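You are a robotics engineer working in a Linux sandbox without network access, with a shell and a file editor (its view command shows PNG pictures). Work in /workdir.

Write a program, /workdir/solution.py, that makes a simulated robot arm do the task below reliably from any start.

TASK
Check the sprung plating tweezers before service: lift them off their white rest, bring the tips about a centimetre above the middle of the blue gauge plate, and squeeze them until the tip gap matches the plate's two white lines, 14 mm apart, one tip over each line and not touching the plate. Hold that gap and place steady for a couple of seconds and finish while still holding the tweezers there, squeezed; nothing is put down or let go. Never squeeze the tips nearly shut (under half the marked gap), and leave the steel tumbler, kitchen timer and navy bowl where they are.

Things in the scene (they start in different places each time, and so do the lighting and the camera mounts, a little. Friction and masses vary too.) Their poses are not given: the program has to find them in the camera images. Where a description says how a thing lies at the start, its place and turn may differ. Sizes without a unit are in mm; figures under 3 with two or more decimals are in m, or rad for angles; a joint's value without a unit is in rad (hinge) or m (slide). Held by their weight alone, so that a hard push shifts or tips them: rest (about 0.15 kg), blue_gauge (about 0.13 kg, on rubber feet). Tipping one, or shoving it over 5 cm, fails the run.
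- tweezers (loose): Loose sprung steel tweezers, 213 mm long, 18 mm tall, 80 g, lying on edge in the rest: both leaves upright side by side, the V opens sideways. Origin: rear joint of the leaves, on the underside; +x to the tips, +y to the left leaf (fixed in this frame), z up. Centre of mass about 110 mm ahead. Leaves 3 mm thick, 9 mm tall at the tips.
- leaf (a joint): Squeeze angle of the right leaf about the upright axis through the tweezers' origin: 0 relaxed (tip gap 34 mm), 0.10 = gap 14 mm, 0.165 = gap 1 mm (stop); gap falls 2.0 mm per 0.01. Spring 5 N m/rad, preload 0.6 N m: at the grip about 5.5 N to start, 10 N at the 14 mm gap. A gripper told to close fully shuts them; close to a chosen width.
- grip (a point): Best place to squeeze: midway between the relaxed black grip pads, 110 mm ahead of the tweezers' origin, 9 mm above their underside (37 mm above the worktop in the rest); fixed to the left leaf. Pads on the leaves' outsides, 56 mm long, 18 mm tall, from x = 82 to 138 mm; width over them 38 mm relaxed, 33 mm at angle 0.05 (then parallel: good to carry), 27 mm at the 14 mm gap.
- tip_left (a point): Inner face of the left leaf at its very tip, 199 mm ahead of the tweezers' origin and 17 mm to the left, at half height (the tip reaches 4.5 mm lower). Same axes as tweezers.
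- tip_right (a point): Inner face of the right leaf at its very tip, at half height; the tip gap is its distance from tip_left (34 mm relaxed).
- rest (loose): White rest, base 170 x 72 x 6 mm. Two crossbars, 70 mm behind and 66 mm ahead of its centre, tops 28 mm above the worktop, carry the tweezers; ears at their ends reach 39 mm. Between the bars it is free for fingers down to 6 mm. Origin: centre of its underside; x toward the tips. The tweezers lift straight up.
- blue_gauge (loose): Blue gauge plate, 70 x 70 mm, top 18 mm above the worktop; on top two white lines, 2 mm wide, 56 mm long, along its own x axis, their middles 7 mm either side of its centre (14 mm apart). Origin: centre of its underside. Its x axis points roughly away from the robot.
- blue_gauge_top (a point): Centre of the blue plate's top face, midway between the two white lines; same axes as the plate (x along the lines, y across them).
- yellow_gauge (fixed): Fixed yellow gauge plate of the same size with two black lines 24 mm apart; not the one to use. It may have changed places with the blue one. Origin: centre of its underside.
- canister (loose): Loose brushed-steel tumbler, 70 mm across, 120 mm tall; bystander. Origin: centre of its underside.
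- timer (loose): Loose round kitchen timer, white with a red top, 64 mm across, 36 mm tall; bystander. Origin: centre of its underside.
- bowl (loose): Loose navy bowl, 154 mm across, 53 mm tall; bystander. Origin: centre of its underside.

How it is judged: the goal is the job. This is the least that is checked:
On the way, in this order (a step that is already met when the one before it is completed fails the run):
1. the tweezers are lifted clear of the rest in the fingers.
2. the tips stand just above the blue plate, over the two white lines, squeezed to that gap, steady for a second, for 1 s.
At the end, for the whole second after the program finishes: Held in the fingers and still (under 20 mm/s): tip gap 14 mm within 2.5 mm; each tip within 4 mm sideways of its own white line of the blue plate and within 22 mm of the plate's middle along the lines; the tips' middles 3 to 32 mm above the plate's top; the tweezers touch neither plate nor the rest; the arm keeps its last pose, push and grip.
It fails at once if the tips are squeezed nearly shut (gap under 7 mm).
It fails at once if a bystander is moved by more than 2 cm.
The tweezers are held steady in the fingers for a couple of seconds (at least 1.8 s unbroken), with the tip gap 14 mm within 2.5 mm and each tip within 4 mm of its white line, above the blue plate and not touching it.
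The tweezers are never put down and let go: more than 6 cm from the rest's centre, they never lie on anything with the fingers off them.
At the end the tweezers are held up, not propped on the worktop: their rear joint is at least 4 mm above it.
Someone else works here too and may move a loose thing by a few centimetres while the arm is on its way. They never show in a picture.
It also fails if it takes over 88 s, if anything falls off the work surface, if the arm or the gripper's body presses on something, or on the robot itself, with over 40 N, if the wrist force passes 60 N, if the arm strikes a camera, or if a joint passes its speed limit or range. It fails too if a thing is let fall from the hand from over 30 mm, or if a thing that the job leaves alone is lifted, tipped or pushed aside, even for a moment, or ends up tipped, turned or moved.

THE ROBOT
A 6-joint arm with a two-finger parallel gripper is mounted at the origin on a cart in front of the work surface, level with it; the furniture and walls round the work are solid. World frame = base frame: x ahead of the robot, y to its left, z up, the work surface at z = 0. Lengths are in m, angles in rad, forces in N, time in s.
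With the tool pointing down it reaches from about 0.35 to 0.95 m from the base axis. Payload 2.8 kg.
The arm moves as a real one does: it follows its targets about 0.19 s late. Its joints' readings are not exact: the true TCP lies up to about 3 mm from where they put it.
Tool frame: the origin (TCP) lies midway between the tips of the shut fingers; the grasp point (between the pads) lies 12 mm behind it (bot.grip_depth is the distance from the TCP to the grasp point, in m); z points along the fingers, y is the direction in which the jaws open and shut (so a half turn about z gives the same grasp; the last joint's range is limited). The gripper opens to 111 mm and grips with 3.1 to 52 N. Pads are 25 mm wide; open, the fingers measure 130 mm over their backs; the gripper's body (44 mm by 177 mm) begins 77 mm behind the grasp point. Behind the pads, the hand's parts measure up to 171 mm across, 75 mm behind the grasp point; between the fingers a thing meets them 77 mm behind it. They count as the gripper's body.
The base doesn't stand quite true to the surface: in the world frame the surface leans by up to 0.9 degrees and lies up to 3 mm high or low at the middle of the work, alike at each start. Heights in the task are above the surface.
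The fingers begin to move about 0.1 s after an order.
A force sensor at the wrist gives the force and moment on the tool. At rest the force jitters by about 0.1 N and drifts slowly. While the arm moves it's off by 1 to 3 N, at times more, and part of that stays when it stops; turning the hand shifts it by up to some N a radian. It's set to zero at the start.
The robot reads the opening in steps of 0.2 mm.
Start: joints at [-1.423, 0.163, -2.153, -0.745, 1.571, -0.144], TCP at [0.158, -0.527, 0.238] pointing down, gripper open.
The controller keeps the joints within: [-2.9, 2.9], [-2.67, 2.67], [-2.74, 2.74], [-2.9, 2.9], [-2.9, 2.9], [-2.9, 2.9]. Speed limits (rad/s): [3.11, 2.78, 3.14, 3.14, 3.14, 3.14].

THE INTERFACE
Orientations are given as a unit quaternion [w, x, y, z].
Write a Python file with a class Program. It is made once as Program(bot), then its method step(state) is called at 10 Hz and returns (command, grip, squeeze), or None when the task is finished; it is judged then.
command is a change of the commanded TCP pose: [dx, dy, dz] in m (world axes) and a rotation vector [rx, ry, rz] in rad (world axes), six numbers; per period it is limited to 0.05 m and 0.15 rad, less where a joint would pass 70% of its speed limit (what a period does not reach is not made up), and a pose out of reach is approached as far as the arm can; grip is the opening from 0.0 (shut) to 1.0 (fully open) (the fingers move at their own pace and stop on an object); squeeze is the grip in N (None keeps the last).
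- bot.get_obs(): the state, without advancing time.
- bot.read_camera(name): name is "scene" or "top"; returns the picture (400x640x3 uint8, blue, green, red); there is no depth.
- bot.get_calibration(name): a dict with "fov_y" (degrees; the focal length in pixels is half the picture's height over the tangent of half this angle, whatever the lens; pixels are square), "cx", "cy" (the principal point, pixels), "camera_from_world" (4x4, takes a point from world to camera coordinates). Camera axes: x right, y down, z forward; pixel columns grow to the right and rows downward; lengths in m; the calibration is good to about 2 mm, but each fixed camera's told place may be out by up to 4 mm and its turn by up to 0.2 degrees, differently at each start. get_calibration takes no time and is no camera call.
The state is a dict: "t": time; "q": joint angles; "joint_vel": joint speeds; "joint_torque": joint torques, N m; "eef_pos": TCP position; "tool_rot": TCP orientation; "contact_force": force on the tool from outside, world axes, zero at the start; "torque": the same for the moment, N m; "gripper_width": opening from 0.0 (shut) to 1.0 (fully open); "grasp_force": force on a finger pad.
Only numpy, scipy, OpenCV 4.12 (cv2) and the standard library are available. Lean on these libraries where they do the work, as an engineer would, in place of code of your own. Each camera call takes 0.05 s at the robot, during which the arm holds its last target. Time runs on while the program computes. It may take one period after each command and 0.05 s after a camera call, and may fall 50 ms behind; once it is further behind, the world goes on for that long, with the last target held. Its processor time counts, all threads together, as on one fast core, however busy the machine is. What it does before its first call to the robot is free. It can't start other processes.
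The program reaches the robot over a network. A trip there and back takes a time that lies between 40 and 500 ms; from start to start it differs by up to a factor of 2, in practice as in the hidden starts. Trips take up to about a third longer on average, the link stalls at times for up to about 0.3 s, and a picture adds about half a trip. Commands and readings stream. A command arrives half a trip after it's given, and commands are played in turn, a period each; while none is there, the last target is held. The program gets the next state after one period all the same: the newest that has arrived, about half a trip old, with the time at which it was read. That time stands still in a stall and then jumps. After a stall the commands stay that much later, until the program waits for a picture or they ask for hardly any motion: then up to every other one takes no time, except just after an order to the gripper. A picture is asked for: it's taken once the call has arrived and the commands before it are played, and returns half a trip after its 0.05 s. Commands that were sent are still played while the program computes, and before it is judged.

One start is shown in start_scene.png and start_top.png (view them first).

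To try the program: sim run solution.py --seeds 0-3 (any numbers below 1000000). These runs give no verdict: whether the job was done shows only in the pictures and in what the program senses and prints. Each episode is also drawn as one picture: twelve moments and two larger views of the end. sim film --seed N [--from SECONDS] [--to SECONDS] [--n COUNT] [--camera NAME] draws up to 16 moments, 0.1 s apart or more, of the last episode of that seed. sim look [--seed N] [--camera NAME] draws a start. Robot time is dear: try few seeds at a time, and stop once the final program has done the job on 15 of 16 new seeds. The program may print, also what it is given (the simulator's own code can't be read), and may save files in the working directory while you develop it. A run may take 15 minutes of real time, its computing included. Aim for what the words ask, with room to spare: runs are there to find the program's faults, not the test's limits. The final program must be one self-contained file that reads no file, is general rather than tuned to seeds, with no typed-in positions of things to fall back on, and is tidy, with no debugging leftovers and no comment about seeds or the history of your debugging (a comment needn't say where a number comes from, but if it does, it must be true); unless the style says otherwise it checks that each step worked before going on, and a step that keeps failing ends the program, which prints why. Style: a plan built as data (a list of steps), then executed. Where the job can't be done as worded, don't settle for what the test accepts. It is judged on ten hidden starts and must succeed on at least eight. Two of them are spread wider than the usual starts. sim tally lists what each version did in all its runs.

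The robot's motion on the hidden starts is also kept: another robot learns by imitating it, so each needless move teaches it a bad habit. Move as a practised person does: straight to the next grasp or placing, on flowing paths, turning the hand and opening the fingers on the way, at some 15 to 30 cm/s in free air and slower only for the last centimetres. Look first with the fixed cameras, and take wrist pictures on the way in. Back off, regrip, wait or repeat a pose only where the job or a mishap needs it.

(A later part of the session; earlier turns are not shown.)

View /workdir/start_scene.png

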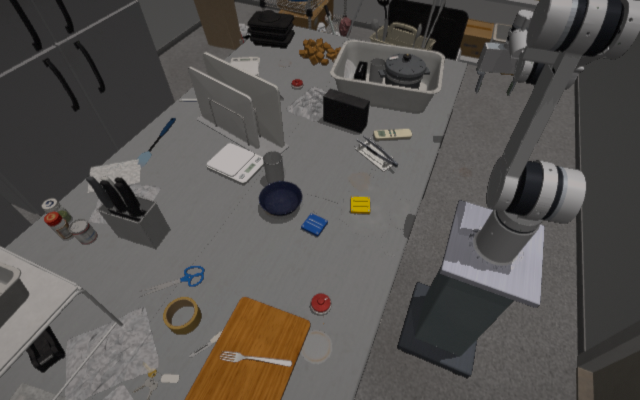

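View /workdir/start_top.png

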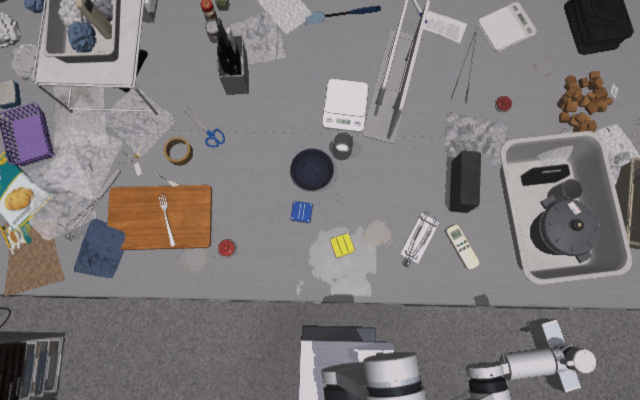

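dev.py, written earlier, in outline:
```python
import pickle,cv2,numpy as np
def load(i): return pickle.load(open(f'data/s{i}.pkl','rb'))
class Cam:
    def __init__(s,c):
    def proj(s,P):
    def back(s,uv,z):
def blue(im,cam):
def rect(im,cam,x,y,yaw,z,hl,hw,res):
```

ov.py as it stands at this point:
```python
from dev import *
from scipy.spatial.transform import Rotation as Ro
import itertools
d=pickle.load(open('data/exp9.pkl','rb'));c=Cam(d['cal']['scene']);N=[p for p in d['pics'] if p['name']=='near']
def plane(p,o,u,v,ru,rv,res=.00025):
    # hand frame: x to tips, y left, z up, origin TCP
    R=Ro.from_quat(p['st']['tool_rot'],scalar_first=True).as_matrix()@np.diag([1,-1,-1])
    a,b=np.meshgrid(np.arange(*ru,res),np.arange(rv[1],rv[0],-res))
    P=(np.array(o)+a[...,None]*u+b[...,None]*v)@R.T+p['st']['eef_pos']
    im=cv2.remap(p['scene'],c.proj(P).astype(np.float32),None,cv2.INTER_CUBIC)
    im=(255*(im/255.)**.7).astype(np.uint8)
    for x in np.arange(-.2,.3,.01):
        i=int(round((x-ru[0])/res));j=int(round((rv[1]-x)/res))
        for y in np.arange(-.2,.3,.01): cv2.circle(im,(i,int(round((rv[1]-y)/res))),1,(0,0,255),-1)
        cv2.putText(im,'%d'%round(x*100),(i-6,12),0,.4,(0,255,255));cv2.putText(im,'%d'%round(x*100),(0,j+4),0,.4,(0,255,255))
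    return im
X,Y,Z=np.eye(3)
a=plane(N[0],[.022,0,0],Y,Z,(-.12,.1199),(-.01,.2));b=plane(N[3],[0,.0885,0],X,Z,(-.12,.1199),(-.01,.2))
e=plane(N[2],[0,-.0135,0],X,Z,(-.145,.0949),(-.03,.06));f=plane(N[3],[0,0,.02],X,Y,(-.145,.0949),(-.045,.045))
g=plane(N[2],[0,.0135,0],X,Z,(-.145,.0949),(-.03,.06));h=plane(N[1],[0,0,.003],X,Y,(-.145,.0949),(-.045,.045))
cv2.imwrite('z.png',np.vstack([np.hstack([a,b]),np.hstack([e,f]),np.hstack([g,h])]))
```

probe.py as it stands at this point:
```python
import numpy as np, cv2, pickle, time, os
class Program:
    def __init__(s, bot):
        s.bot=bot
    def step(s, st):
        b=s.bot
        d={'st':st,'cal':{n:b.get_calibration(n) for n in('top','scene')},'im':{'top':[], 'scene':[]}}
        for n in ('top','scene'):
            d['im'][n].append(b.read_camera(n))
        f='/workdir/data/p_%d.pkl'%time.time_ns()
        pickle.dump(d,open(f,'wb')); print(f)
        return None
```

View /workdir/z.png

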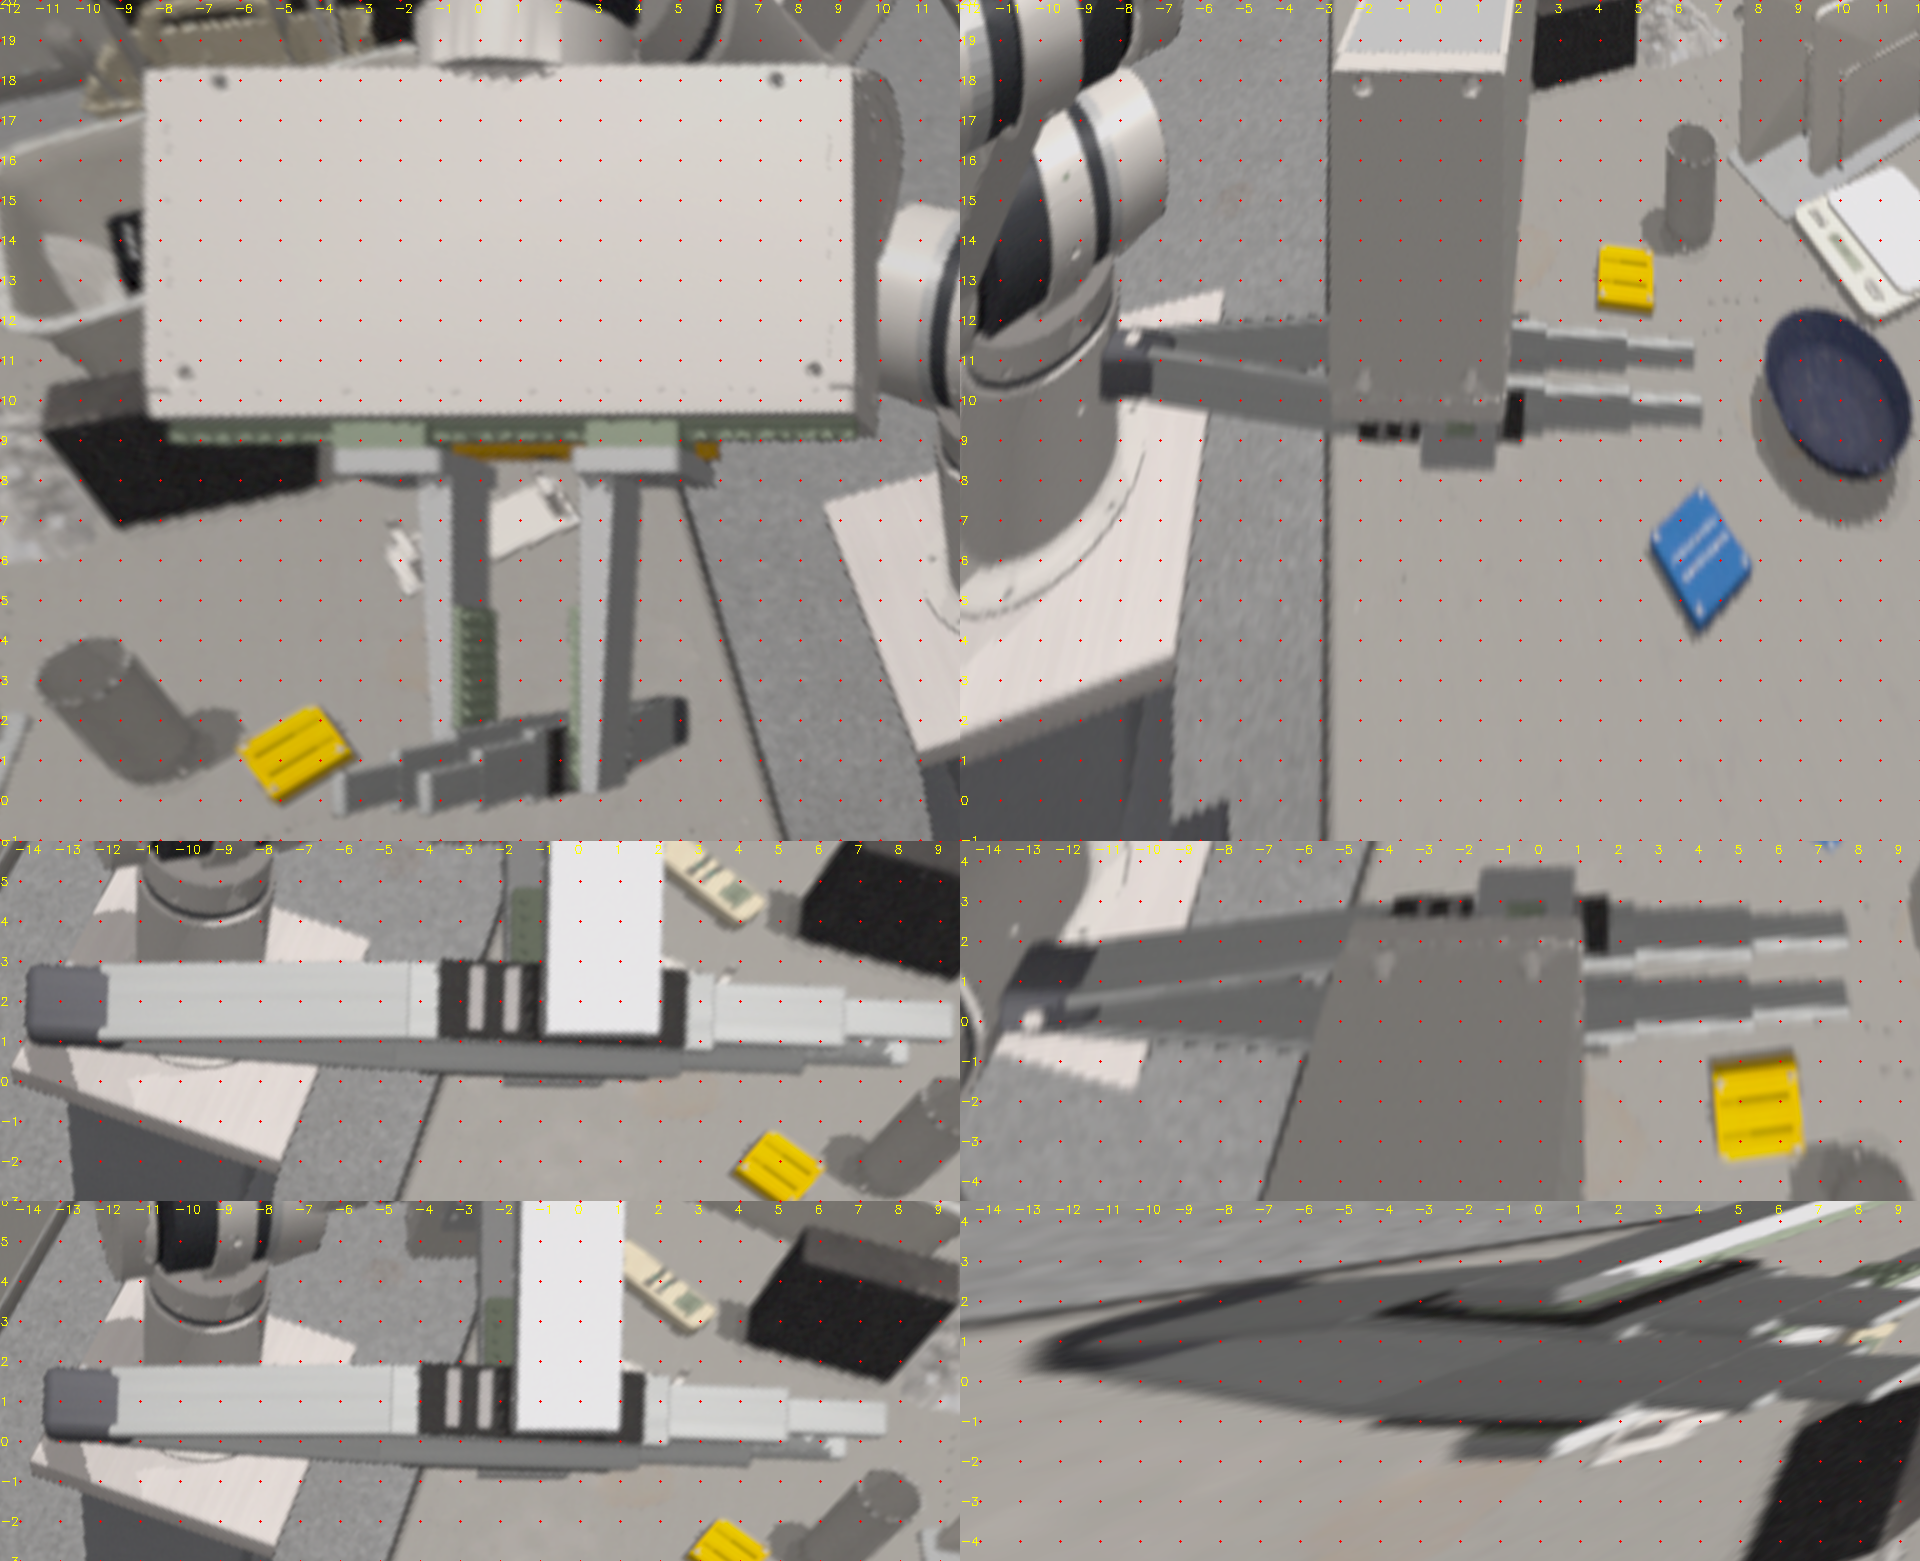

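```bash
cd /workdir; cat > vision.py <<'E'
import cv2
import numpy as np
from scipy.ndimage import map_coordinates
from scipy.optimize import minimize
from scipy.spatial.transform import Rotation

HAND_HALF=(0.022,0.0885); HAND_TOP=0.182
class View:
    def __init__(self, picture, calibration, shift=(0,0)):
        pose = np.asarray(calibration["camera_from_world"])
        self.rot, self.trans = pose[:3, :3], pose[:3, 3]
        self.eye = -self.rot.T @ self.trans
        self.focal = picture.shape[0] / 2 / np.tan(np.radians(calibration["fov_y"]) / 2)
        self.centre = np.array([calibration["cx"], calibration["cy"]])
        self.shift = np.array(shift, float)
        bgr = picture.astype(np.float32)
        bgr /= np.median(bgr[::4, ::4], axis=(0, 1))
        self.bright = cv2.GaussianBlur(bgr.mean(axis=2),(0,0),.5)
        self.blue = cv2.GaussianBlur(bgr[..., 0] - bgr[..., 2],(0,0),.5)
    def project(self, points):
        p = points @ self.rot.T + self.trans
        return self.focal * p[..., :2] / p[..., 2:] + self.centre + self.shift
    def back(s,uv,z):
        d=np.r_[(uv-s.centre-s.shift)/s.focal,1]@s.rot
        return s.eye+d*(z-s.eye[2])/d[2]
def sample(im,uv): return map_coordinates(im,[uv[...,1],uv[...,0]],order=1,mode='nearest')
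def outline(centre,a,b,dark=False,step=.003):
    c,a,b=map(np.array,(centre,a,b));out=[]
    for u,v in((a,b),(-a,b),(b,a),(-b,a)):
        L=np.linalg.norm(v);n=int(2*(L-.002)/step)
        for t in np.linspace(-1,1,max(n,0))*(L-.002)/L:
            p=c+u+t*v;out.append([p,p+v/L*.001,p+u/np.linalg.norm(u)*(.001 if dark else -.001)])
    return np.array(out)
def contrast(view,feat,edges):
    uv=view.project(edges);p=uv[...,0,:];t=uv[...,1,:]-p;n=t[...,::-1]*[1,-1]
    n*=(np.sign(((uv[...,2,:]-p)*n).sum(-1))/np.linalg.norm(n,axis=-1))[...,None]*.6
    im=getattr(view,feat);return sample(im,p+n)-sample(im,p-n)
def place(m,p):
    c,s=np.cos(p[3]),np.sin(p[3]);return m@np.array([[c,s,0],[-s,c,0],[0,0,1]])+p[:3]
def climb(f,x0,steps):
    x0=np.array(x0,float);S=np.diag(steps)[np.nonzero(steps)];n=len(S)
    r=minimize(lambda d:-f(x0+d@S),np.zeros(n),method='Nelder-Mead',options=dict(initial_simplex=np.vstack([np.zeros(n),np.eye(n)]),xatol=.03,fatol=1e-3))
    return x0+r.x@S,-r.fun
REST=outline([0,0,.006],[.085,0,0],[0,.036,0])
PLATE=np.vstack([outline([0,0,.018],[.035,0,0],[0,.035,0])]+[outline([0,y,.018],[.028,0,0],[0,.0025,0],True) for y in(-.007,.007)])
HAND=outline([0,0,HAND_TOP],[.022,0,0],[0,.0885,0]);HAND=HAND[abs(HAND[:,0,1])>.04]
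def search(view,feat,model,lo,hi,yaws,soft,res=.004):
    grid=np.stack(np.meshgrid(np.arange(lo[0],hi[0],res),np.arange(lo[1],hi[1],res),[model[0,0,2]],indexing='ij'),-1)[:,:,0]
    flat=cv2.GaussianBlur(sample(getattr(view,feat),view.project(grid)),(0,0),.7)
    g=np.dstack(np.gradient(flat));g/=np.linalg.norm(g,axis=2,keepdims=True)+soft
    h=int(np.linalg.norm(model[:,0,:2],axis=1).max()/res)+1;out=[]
    for yaw in yaws:
        e=place(model,np.array([0,0,0,yaw]));T=np.zeros((2*h+1,2*h+1,2),np.float32)
        np.add.at(T,tuple(np.rint(e[:,0,:2]/res+h).astype(int).T),(e[:,2,:2]-e[:,0,:2])*1000/len(e))
        _,m,_,(j,i)=cv2.minMaxLoc(cv2.matchTemplate(g,T,cv2.TM_CCORR));out.append((m,*grid[i+h,j+h,:2],0,yaw))
    return np.array(sorted(out)[::-1])
def handpose(st): return Rotation.from_quat(st['tool_rot'],scalar_first=True).as_matrix()@np.diag([1,-1,-1]),st['eef_pos']
def score(v,f,e,soft=.4): return np.tanh(contrast(v,f,e)/soft).mean(-1)
E
cat > t1.py <<'E'
from dev import *;from vision import *;import time
np.set_printoptions(suppress=True,precision=2,linewidth=200);T=[];res=[]
for i in range(16):
    d=load(i);V={n:View(d['im'][n][0],d['cal'][n]) for n in d['cal']};R,p=handpose(d['st']);e=HAND@R.T+p
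    for n,v in V.items():
        c=v.project(p+[0,0,.15]).round();im=cv2.resize(cv2.getRectSubPix(d['im'][n][0],(91,91),tuple(c)),None,fx=5,fy=5,interpolation=cv2.INTER_CUBIC)
        for u in (v.project(e[:,0])-c+45.5)*5:cv2.circle(im,tuple(u.astype(int)),1,(0,0,255),-1)
        T.append(im)
    row=[]
    for m,f in((REST,'bright'),(PLATE,'blue')):
        t=time.process_time();c=search(V['top'],f,m,(.25,-.65),(.95,.65),np.radians(np.arange(-90,90,5)),.1);t=time.process_time()-t
        far=c[np.linalg.norm(c[:,1:3]-c[0,1:3],axis=1)>.05]
        a,s=climb(lambda p:score(V['top'],f,place(m,p)),c[0,1:],[.002,.002,0,.03])
        st=max((a+[x,y,0,0] for x in np.arange(-4,5)*.003 for y in np.arange(-4,5)*.003),key=lambda p:score(V['scene'],f,place(m,p)))
        b,s2=climb(lambda p:score(V['scene'],f,place(m,p)),st,[.002,.002,0,.03])
        print(i,'%.2f %.2f t%.2f'%(c[0,0],far[0,0] if len(far) else 0,t),a*[1e3,1e3,0,57.3],(b-a)*[1e3,1e3,0,57.3],'%.2f %.2f'%(s,s2),end=' | ');row.append(b-a)
    print();res.append(row)
print(np.mean(res,0)*1e3,np.std(res,0)*1e3)
cv2.imwrite('z.png',np.vstack([np.hstack(T[k*4:k*4+4]) for k in range(3)]))
E
python3 t1.py
```

View /workdir/z.png

```text
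0 0.64 0.34 t0.17 [ 518.82 -250.59    0.    -26.8 ] [-7.98  5.25  0.    0.01] 0.69 0.52 | 0 0.52 0.27 t0.17 [666.99 199.08   0.   -20.22] [-10.21   2.33   0.     0.49] 0.63 0.53 | 
1 0.60 0.34 t0.18 [563.66 -80.83   0.    43.86] [ 3.15  1.55  0.   -0.52] 0.66 0.61 | 1 0.49 0.24 t0.17 [511.44  90.62   0.     1.89] [ 4.41 -0.65  0.    0.2 ] 0.58 0.59 | 
2 0.54 0.28 t0.17 [ 568.63 -163.92    0.    -16.37] [-4.25 14.21  0.    0.24] 0.60 0.52 | 2 0.46 0.27 t0.17 [617.21 304.27   0.   -14.21] [-7.61  6.56  0.    0.14] 0.55 0.57 | 
3 0.61 0.33 t0.17 [ 497.52 -260.62    0.     11.69] [3.49 2.35 0.   0.64] 0.72 0.66 | 3 0.52 0.00 t0.17 [591.1  333.56   0.     0.39] [2.48 2.64 0.   0.52] 0.62 0.69 | 
4 0.50 0.38 t0.18 [ 523.07 -239.76    0.    -17.23] [ 7.31 -0.85  0.    0.76] 0.51 0.58 | 4 0.48 0.00 t0.17 [608.69   4.06   0.    -2.48] [ 5.54 -0.25  0.    2.2 ] 0.65 0.56 | 
5 0.53 0.38 t0.17 [ 478.06 -218.96    0.    -11.24] [ 7.64 -0.87  0.    0.92] 0.55 0.62 | 5 0.49 0.00 t0.17 [564.89 369.75   0.   -10.65] [4.02 0.22 0.   0.2 ] 0.60 0.70 | 
6 0.49 0.34 t0.18 [ 493.54 -184.36    0.     16.28] [2.25 2.66 0.   0.84] 0.51 0.63 | 6 0.43 0.21 t0.17 [518.06 392.06   0.    13.97] [2.94 0.77 0.   0.09] 0.49 0.58 | 
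7 0.61 0.39 t0.17 [ 559.49 -196.02    0.    -24.09] [-6.11  6.01  0.   -0.34] 0.67 0.54 | 7 0.52 0.25 t0.17 [588.75 170.73   0.    -9.17] [-7.11  1.73  0.    0.42] 0.66 0.63 | 
8 0.52 0.39 t0.18 [474.17 -56.4    0.    35.89] [ 4.98  0.32  0.   -0.42] 0.47 0.62 | 8 0.48 0.26 t0.17 [585.79 310.34   0.   -10.26] [ 5.27 -0.23  0.    0.78] 0.56 0.58 | 
9 0.54 0.35 t0.17 [ 469.05 -230.79    0.     12.68] [-7.3   5.1   0.    1.16] 0.60 0.61 | 9 0.49 0.25 t0.17 [639.07 247.78   0.   -17.64] [-9.1   3.94  0.    0.06] 0.61 0.67 | 
10 0.62 0.34 t0.18 [ 475.92 -237.74    0.    -14.52] [-1.13  1.75  0.    0.29] 0.69 0.58 | 10 0.47 0.25 t0.17 [626.63  80.4    0.    -6.08] [-2.52  0.08  0.   -0.76] 0.59 0.49 | 
11 0.61 0.37 t0.17 [ 582.84 -183.32    0.     -9.67] [3.21 5.42 0.   0.45] 0.64 0.50 | 11 0.46 0.00 t0.17 [668.21  40.52   0.     0.34] [2.95 2.82 0.   0.39] 0.60 0.48 | 
12 0.56 0.34 t0.18 [ 504.01 -135.31    0.    -24.15] [ 1.59 -2.2   0.   -0.47] 0.58 0.56 | 12 0.45 0.24 t0.18 [705.29 128.35   0.     1.62] [-1.15 -3.38  0.   -0.11] 0.57 0.53 | 
13 0.64 0.33 t0.17 [ 542.75 -236.56    0.    -10.21] [-5.13  0.86  0.    1.47] 0.71 0.62 | 13 0.49 0.00 t0.17 [611.45   6.53   0.    12.34] [-5.26  0.87  0.    0.29] 0.57 0.55 | 
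14 0.62 0.37 t0.18 [ 600.91 -149.42    0.     12.75] [ 3.21  1.35  0.   -0.02] 0.70 0.69 | 14 0.49 0.29 t0.17 [677.07 159.72   0.   -17.25] [ 2.47  0.5   0.   -0.04] 0.60 0.50 | 
15 0.48 0.37 t0.18 [ 477.66 -244.68    0.    -21.18] [-1.86  2.9   0.    0.03] 0.46 0.56 | 15 0.46 0.00 t0.17 [539.86  89.79   0.    13.75] [-1.77 -0.86  0.   -0.3 ] 0.51 0.57 | 
[[ 0.19  2.86  0.    5.47]
 [-0.92  1.07  0.    4.98]] [[ 4.94  3.75  0.   10.31]
 [ 5.27  2.21  0.   10.55]]
```

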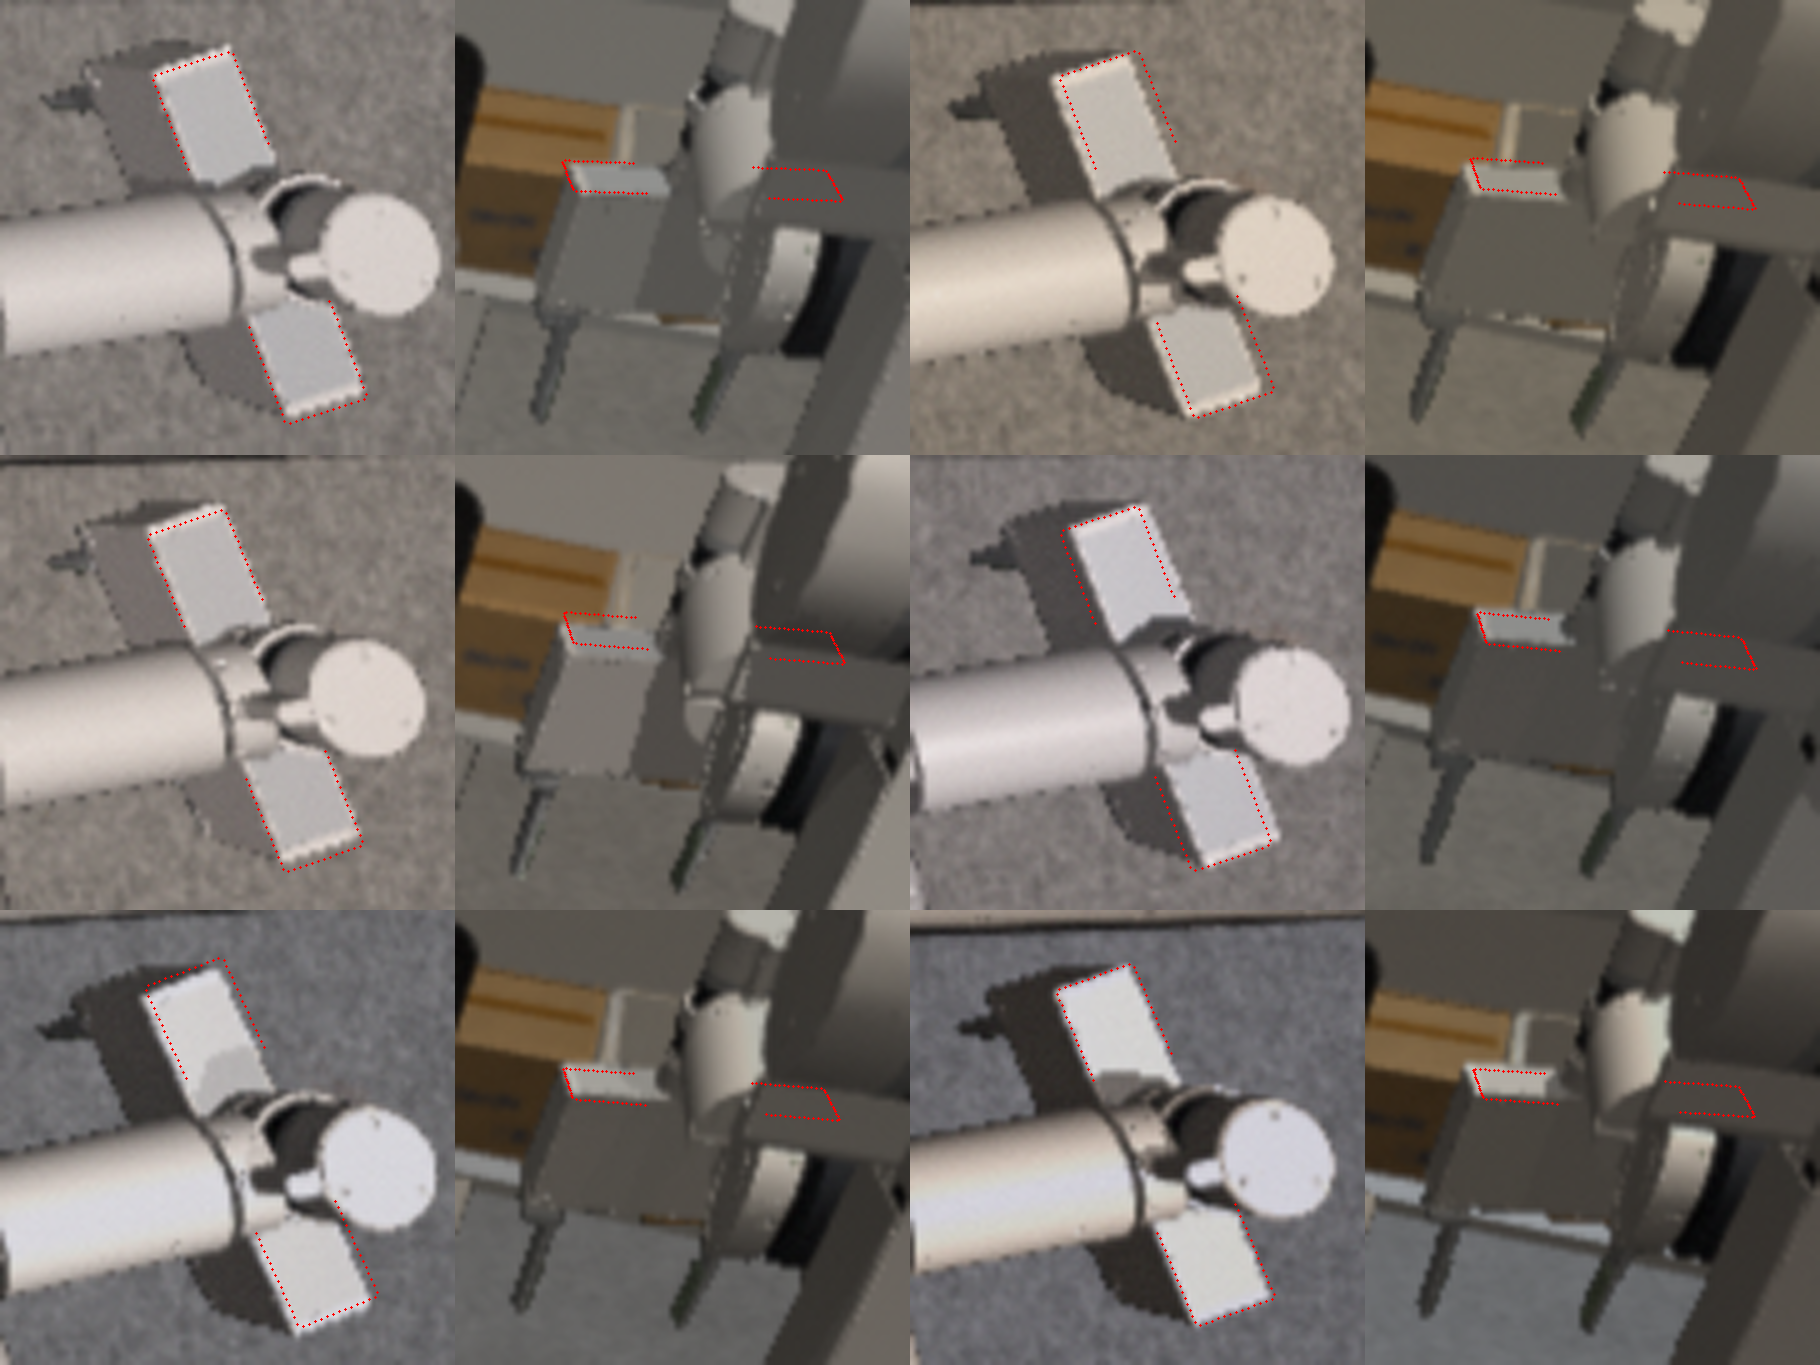

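```bash
cd /workdir; cat > exp_body.py <<'E'
import pickle,time
Ro=Rotation
def tool(yaw,tilt=0,roll=0): return Ro.from_euler('ZYX',[yaw,-tilt,np.pi+roll])
def reg(v,st):
    R,p=handpose(st);e=HAND@R.T+p
    def f(s): v.shift=s;return score(v,'bright',e)
    g=max((np.array([x,y]) for x in np.arange(-4,4.1,1) for y in np.arange(-4,4.1,1)),key=f)
    v.shift,s=climb(f,g,[.5,.5]);print('reg',v.shift.round(2),round(s,2))
def lean(r): return np.radians(np.interp(r,[.39,.43,.5],[0,14,24]))
class Program:
    def __init__(s,bot):
        s.bot=bot;s.log=[];s.pics=[];s.g=s.run();s.grip=1.;s.cal={n:bot.get_calibration(n) for n in('top','scene')}
    def step(s,st):
        s.st=st;s.log.append(dict(st,grip=s.grip))
        c=next(s.g,None)
        if c is None:
            f='/workdir/data/p_%d.pkl'%time.time_ns();print(f)
            pickle.dump(dict(log=s.log,pics=s.pics,cal=s.cal,beta=s.beta),open(f,'wb'));return None
        return c,s.grip,25.
    def move(s,p,R,T,w=None):
        p0,R0,g0=s.p,s.R,s.grip;n=int(T*10);rv=(R*R0.inv()).as_rotvec()
        for k in range(1,n+1):
            a=k/n;a=a*a*(3-2*a);pn=p0+(np.array(p)-p0)*a;Rn=Ro.from_rotvec(rv*a)*R0
            if w: s.grip=g0+(w/.111-g0)*a
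            c=np.r_[pn-s.p,(Rn*s.R.inv()).as_rotvec()];s.p,s.R=pn,Rn;yield c
    def snap(s,name,pic=True):
        for k in range(8): yield np.zeros(6)
        st=s.st;print(name,round(st['t'],2),((st['eef_pos']-s.p)*1e3).round(2),'w',round(s.grip*111,2),round(st['gripper_width']*111,2),round(st['grasp_force'],2),st['contact_force'].round(2),st['q'].round(2))
        if pic:s.pics.append(dict(name=name,st=st,**{n:s.bot.read_camera(n) for n in s.cal}))
    def find(s,m,f):
        v=View(s.pics[-1]['top'],s.cal['top']);reg(v,s.pics[-1]['st'])
        c=search(v,f,m,(.25,-.65),(.95,.65),np.radians(np.arange(-60,60,5)),.1)
        a,sc=climb(lambda p:score(v,f,place(m,p)),c[0,1:],[.002,.002,0,.03]);print(a.round(4),sc);return a
    def run(s):
        s.p=s.st['eef_pos'];s.R=Ro.from_quat(s.st['tool_rot'],scalar_first=True)
        yield from s.snap('start')
        r=s.find(REST,'bright');b=s.find(PLATE,'blue');s.beta=be=lean(np.hypot(*r[:2]));R=tool(r[3],be)
        g=place(np.array([.010,0,.035]),r)+R.apply([0,0,.013])
        yield from s.move(g+[0,0,.06],R,2.5,.08);yield from s.snap('hover')
        yield from s.move(g,R,1.)
        yield from s.move(g,R,1.,.0325);yield from s.snap('close',False)
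        yield from s.move(g+[0,0,.1],R,1.)
        def goal(b):
            ph=max(np.radians(16),be-lean(np.hypot(*b[:2])-.08));R=tool(b[3],be-ph)
            return b[:3]+[0,0,.032]-Ro.from_euler('ZY',[b[3],ph]).apply([.084,0,0])+R.apply([0,0,.013]),R
        p,R=goal(b)
        yield from s.move(p+[0,0,.06],R,2.5);yield from s.move(p,R,1);yield from s.snap('low')
        yield from s.move(*goal(s.find(PLATE,'blue')),1,.0275);yield from s.snap('sq')
        yield from s.move(s.p,s.R,4);yield from s.snap('end')
        yield from s.move(s.p+[0,0,.25],s.R,1.5)
        yield from s.move([.36,.64,.74],tool(.1,.6),4);yield from s.snap('near')
E
cat > rec.sh <<'E'
#!/bin/bash
# usage: rec.sh program seeds prefix
sim run $1 --seeds $2 | tee o.txt | grep -v /data/p_
python3 - <<P
import re,os
for blk in re.split(r'(?m)^(?=seed \d+:)',open('o.txt').read()):
    m=re.match(r'seed (\d+):.*?(/workdir/data/p_\d+.pkl)',blk,re.S)
    if m: os.rename(m[2],f'data/$3{m[1]}.pkl')
P
E
chmod +x rec.sh; cat vision.py exp_body.py > exp.py; ./rec.sh exp.py 6 e;  ./rec.sh exp.py 1-2 e
cat > crops.py <<'E'
from dev import *;import sys
rows=[]
for f in sys.argv[2:]:
    d=pickle.load(open(f'data/{f}.pkl','rb'));T=[]
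    for p in d['pics']:
        if p['name'] in sys.argv[1].split(','):
            for n in('top','scene'):
                c=Cam(d['cal'][n]);T.append(cv2.getRectSubPix(p[n],(101,101),tuple(c.proj(p['st']['eef_pos']+[0,0,.04]).round())))
    rows.append(np.hstack(T))
cv2.imwrite('z.png',cv2.resize(np.vstack(rows),None,fx=4.8,fy=4.8,interpolation=cv2.INTER_CUBIC))
E
python3 crops.py hover,sq e6 e1 e2
```

View /workdir/z.png

```text
seed 6: ran (33.89 s, 0.34 s of it while the program computed)
  peaks (forces smoothed over 0.04 s; joint_speed as a share of its limit): {'wrist_N': 1.49, 'joint_speed': 0.3}
  printed:
    start 0.63 [ 0.02 -0.   -0.01] w 111.0 110.98 0.0 [ 0.   -0.06 -0.09] [-1.42  0.16 -2.15 -0.74  1.57 -0.14]
    reg [ 1.34 -1.25] 0.74
    [ 0.4888 -0.1797  0.      0.2845] 0.5072060823440552
    reg [ 1.34 -1.25] 0.74
    [0.5133 0.3964 0.     0.2449] 0.4884371757507324
    hover 5.48 [ 0.05 -0.86  1.4 ] w 80.0 80.03 0.0 [-0.53 -0.27  0.35] [-0.63  0.81 -2.5  -2.01  1.9  -0.87]
    close 9.45 [ 0.02 -0.38  0.45] w 32.5 32.72 7.47 [-0.41  0.07  0.17] [-0.63  1.04 -2.44 -2.18  1.9  -0.87]
    low 14.75 [ 0.35 -0.24  1.33] w 32.5 32.72 7.36 [-0.9  -0.19 -0.48] [ 0.59  0.78 -2.27 -1.61  1.52  0.35]
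    reg [-0.09 -0.28] 0.63
    [0.5168 0.3923 0.     0.2253] 0.4605639576911926
    sq 17.82 [ 0.08 -0.36  0.46] w 27.5 27.63 9.41 [-0.43 -0.01 -0.79] [ 0.59  0.78 -2.27 -1.61  1.52  0.36]
    end 23.77 [ 0.06 -0.64  0.27] w 27.5 27.63 9.41 [-0.6  -0.01 -0.8 ] [ 0.59  0.78 -2.27 -1.61  1.52  0.36]
    near 31.22 [-0.11 -0.93  1.37] w 27.5 27.63 9.4 [-0.64  0.07 -0.73] [ 1.1   0.37 -0.69  0.15  1.07  0.91]
seed 6 drawn, picture: /workdir/pics/film_18_6.png
1 run
seed 1: ran (33.6 s, 0.36 s of it while the program computed)
  peaks (forces smoothed over 0.04 s; joint_speed as a share of its limit): {'wrist_N': 1.56, 'joint_speed': 0.45}
  printed:
    start 0.62 [-0.02 -0.01  0.  ] w 111.0 110.98 0.0 [ 0.   -0.07  0.11] [-1.42  0.16 -2.15 -0.74  1.57 -0.14]
    reg [-2.17  0.33] 0.72
    [ 0.5647 -0.0885  0.      0.7653] 0.6561141610145569
    reg [-2.17  0.33] 0.72
    [0.5124 0.083  0.     0.0327] 0.5835911631584167
    hover 5.3 [ 0.33 -1.1   2.04] w 80.0 80.03 0.0 [-0.16  0.44  0.33] [-0.43  0.72 -2.33 -1.65  1.96 -1.16]
    close 9.24 [-0.   -0.39  0.43] w 32.5 32.72 7.44 [-0.21  0.74  0.28] [-0.43  0.92 -2.3  -1.81  1.96 -1.16]
    low 14.54 [ 0.08 -0.54  1.49] w 32.5 32.72 7.34 [-0.02  0.83 -0.87] [-0.    0.87 -2.67 -2.1   1.58 -0.03]
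    reg [-2.21  0.56] 0.4
    [0.5134 0.0825 0.     0.042 ] 0.49224451184272766
    sq 17.57 [-0.17 -0.43  0.17] w 27.5 27.63 10.11 [-0.05  0.62 -0.85] [-0.    0.87 -2.66 -2.1   1.58 -0.05]
    end 23.51 [ 0.16 -0.45  0.77] w 27.5 27.63 10.11 [ 0.03  0.5  -0.54] [-0.    0.87 -2.66 -2.1   1.58 -0.05]
    near 30.96 [-0.68 -0.94  1.69] w 27.5 27.63 10.09 [ 0.32  0.37 -0.84] [ 1.1   0.37 -0.69  0.15  1.07  0.91]
seed 2: ran (32.81 s, 0.34 s of it while the program computed)
  peaks (forces smoothed over 0.04 s; joint_speed as a share of its limit): {'wrist_N': 1.7, 'joint_speed': 0.32}; upsets: ['blue_gauge was moved 19 mm at 12.0 s']
  printed:
    start 0.65 [-0.02  0.02  0.  ] w 111.0 110.98 0.0 [ 0.03 -0.2   0.01] [-1.42  0.16 -2.15 -0.74  1.57 -0.14]
    reg [-0.51 -1.8 ] 0.64
    [ 0.562  -0.1654  0.     -0.2863] 0.5926241278648376
    reg [-0.51 -1.8 ] 0.64
    [ 0.6105  0.3024  0.     -0.2493] 0.545934796333313
    hover 5.2 [ 0.01 -0.79  1.31] w 80.0 80.03 0.0 [ 0.04  0.17 -0.38] [-0.44  0.9  -2.32 -2.06  1.63 -0.14]
    close 9.01 [-0.04 -0.37  0.42] w 32.5 32.72 7.41 [-0.09 -0.05  0.14] [-0.44  1.09 -2.25 -2.18  1.63 -0.14]
    low 14.3 [ 0.34 -0.3   1.39] w 32.5 32.72 7.33 [ 0.36  0.17 -0.66] [ 0.45  0.79 -2.11 -1.44  1.48  0.69]
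    reg [-0.97 -1.37] 0.5
    [ 0.629   0.2922  0.     -0.2612] 0.5075908303260803
    sq 17.2 [-0.01 -0.32  0.63] w 27.5 27.63 10.17 [-0.08 -0.17 -0.78] [ 0.42  0.8  -2.08 -1.42  1.48  0.68]
    end 23.08 [ 0.06 -0.39  0.65] w 27.5 27.63 10.17 [-0.07 -0.06 -1.08] [ 0.42  0.8  -2.08 -1.42  1.48  0.68]
    near 30.38 [-0.04 -0.9   1.35] w 27.5 27.63 10.16 [ 0.01 -0.18 -0.9 ] [ 1.1   0.37 -0.69  0.15  1.07  0.91]
seed 1 drawn, picture: /workdir/pics/film_20_1.png
seed 2 drawn, picture: /workdir/pics/film_20_2.png
2 run
```

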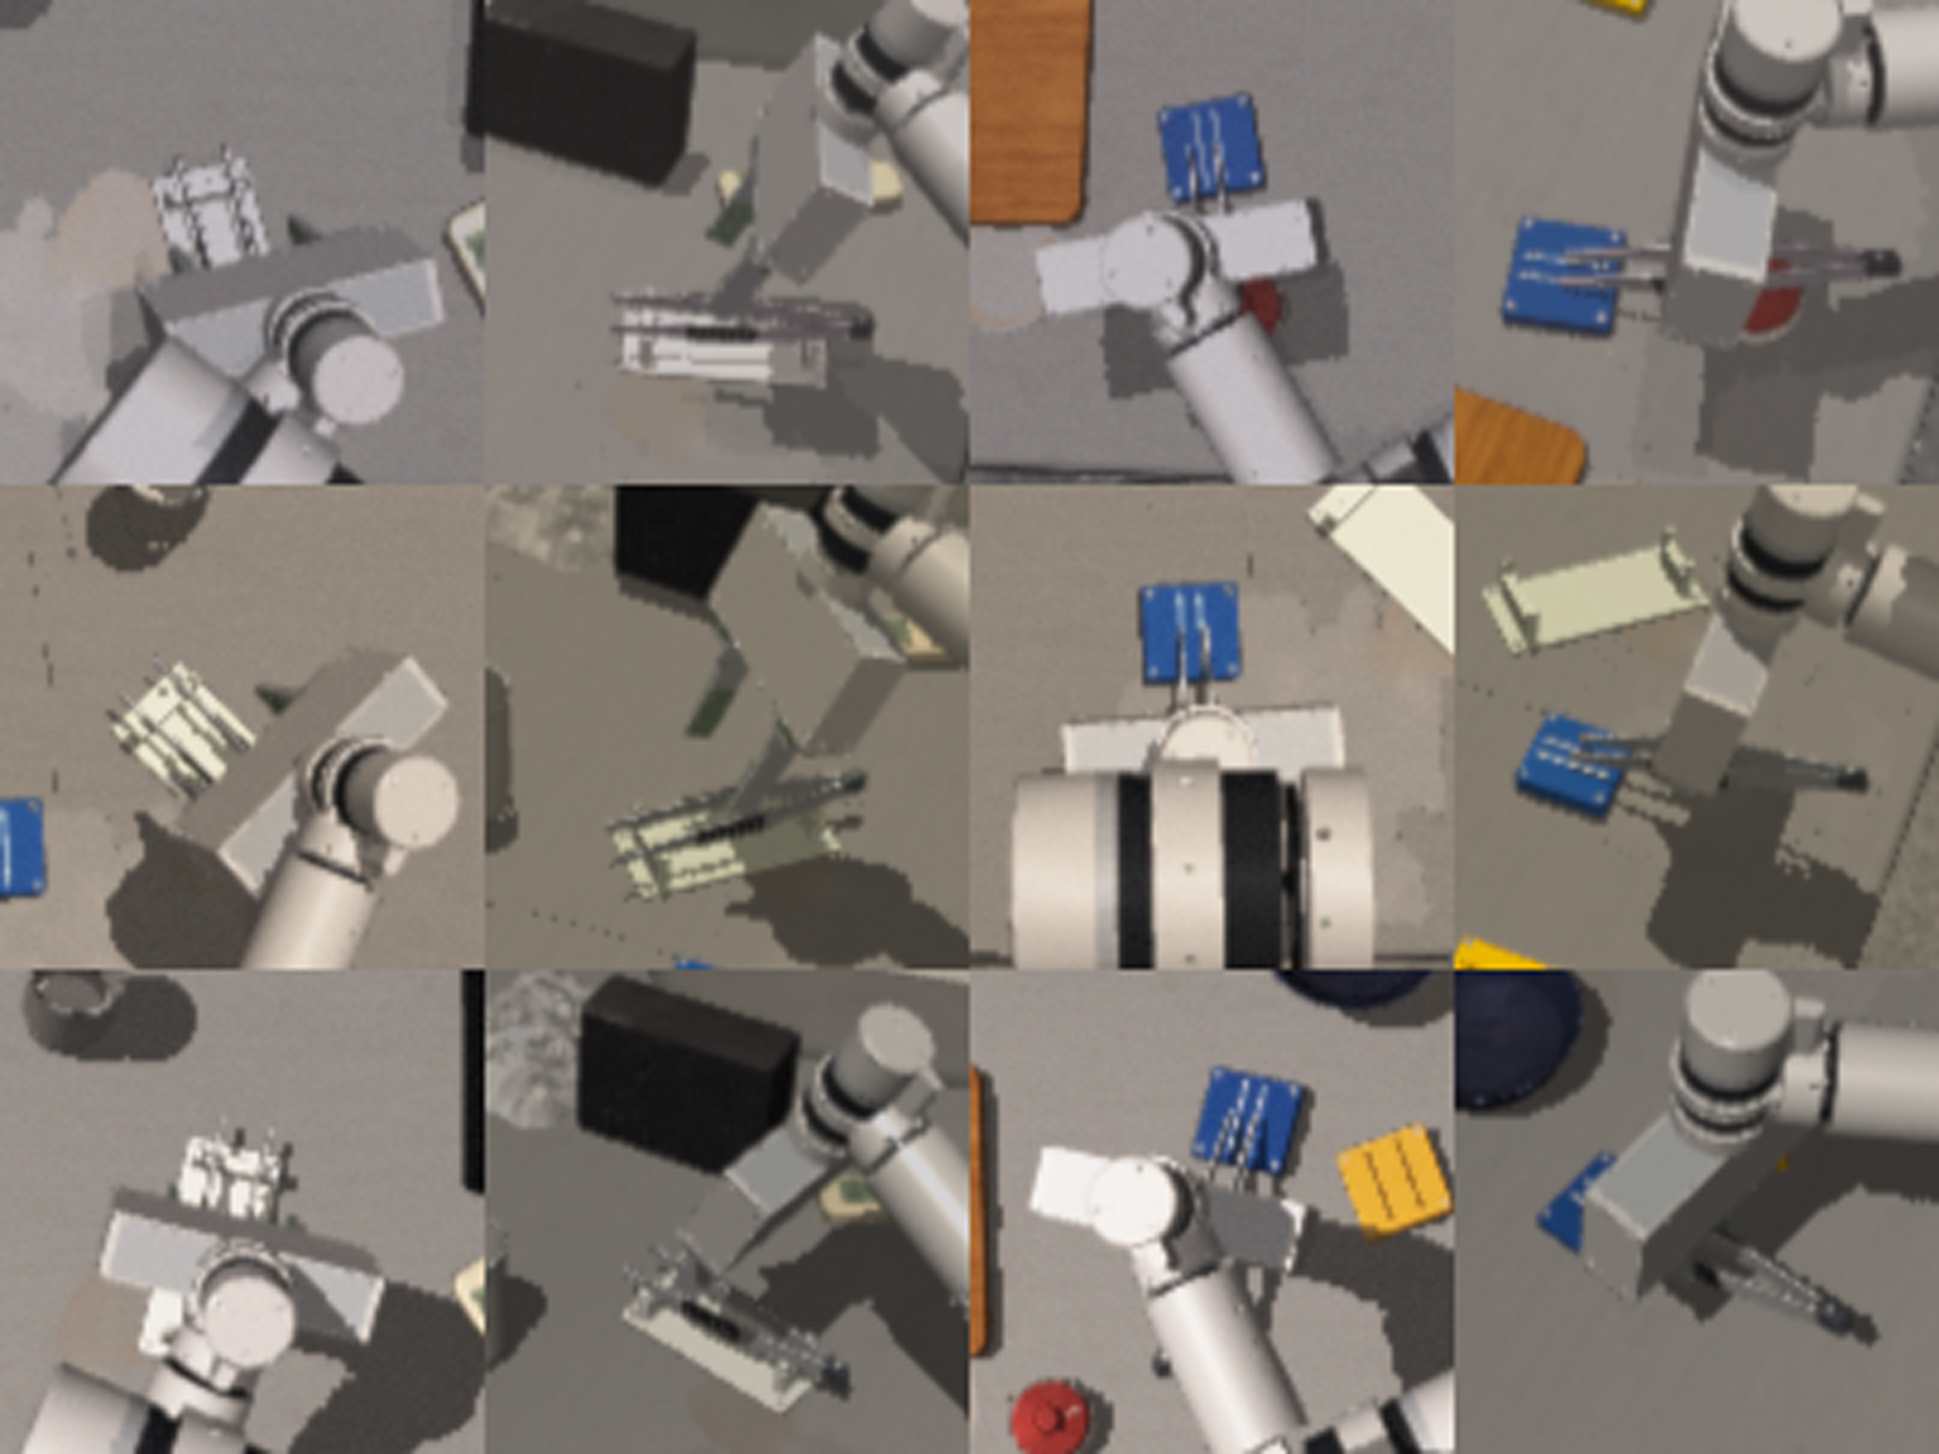

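```bash
cd /workdir; cat > ov.py <<'E'
from dev import *
from scipy.spatial.transform import Rotation as Ro
import sys
rows=[]
for f in sys.argv[1:]:
    d=pickle.load(open(f'data/{f}.pkl','rb'));P={p['name']:p for p in d['pics']};c=Cam(d['cal']['scene']);p=P['near']
    T=[cv2.resize(cv2.getRectSubPix(p['scene'],(241,141),tuple(c.proj(p['st']['eef_pos']).round()+[15,0])),(820,480),interpolation=cv2.INTER_CUBIC)]
    p=P['end'];R=Ro.from_quat(p['st']['tool_rot'],scalar_first=True).as_matrix()@np.diag([1,-1,-1])
    tip=p['st']['eef_pos']+R@([0,0,.013]+Ro.from_euler('y',d['beta']).apply([.08,0,0]))
    for n in('top','scene'):
        T.append(cv2.resize(cv2.getRectSubPix(p[n],(41,41),tuple(Cam(d['cal'][n]).proj(tip).round())),(480,480),interpolation=cv2.INTER_NEAREST))
    rows.append(np.hstack(T))
cv2.imwrite('z.png',np.vstack(rows))
E
python3 ov.py e6 e1 e2; ls . data
```

View /workdir/z.png

```text
.:
all_scene.png
all_top.png
crops.py
data
dev.py
exp.py
exp_body.py
kin.py
o.txt
ov.py
pics
probe.py
rec.sh
start_scene.png
start_top.png
t1.py
vision.py
z.png
z2.png

data:
e1.pkl
e2.pkl
e6.pkl
exp.pkl
exp9.pkl
k.npy
s0.pkl
s1.pkl
s10.pkl
s11.pkl
s12.pkl
s13.pkl
s14.pkl
s15.pkl
s2.pkl
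s3.pkl
s4.pkl
s5.pkl
s6.pkl
s7.pkl
s8.pkl
s9.pkl
```

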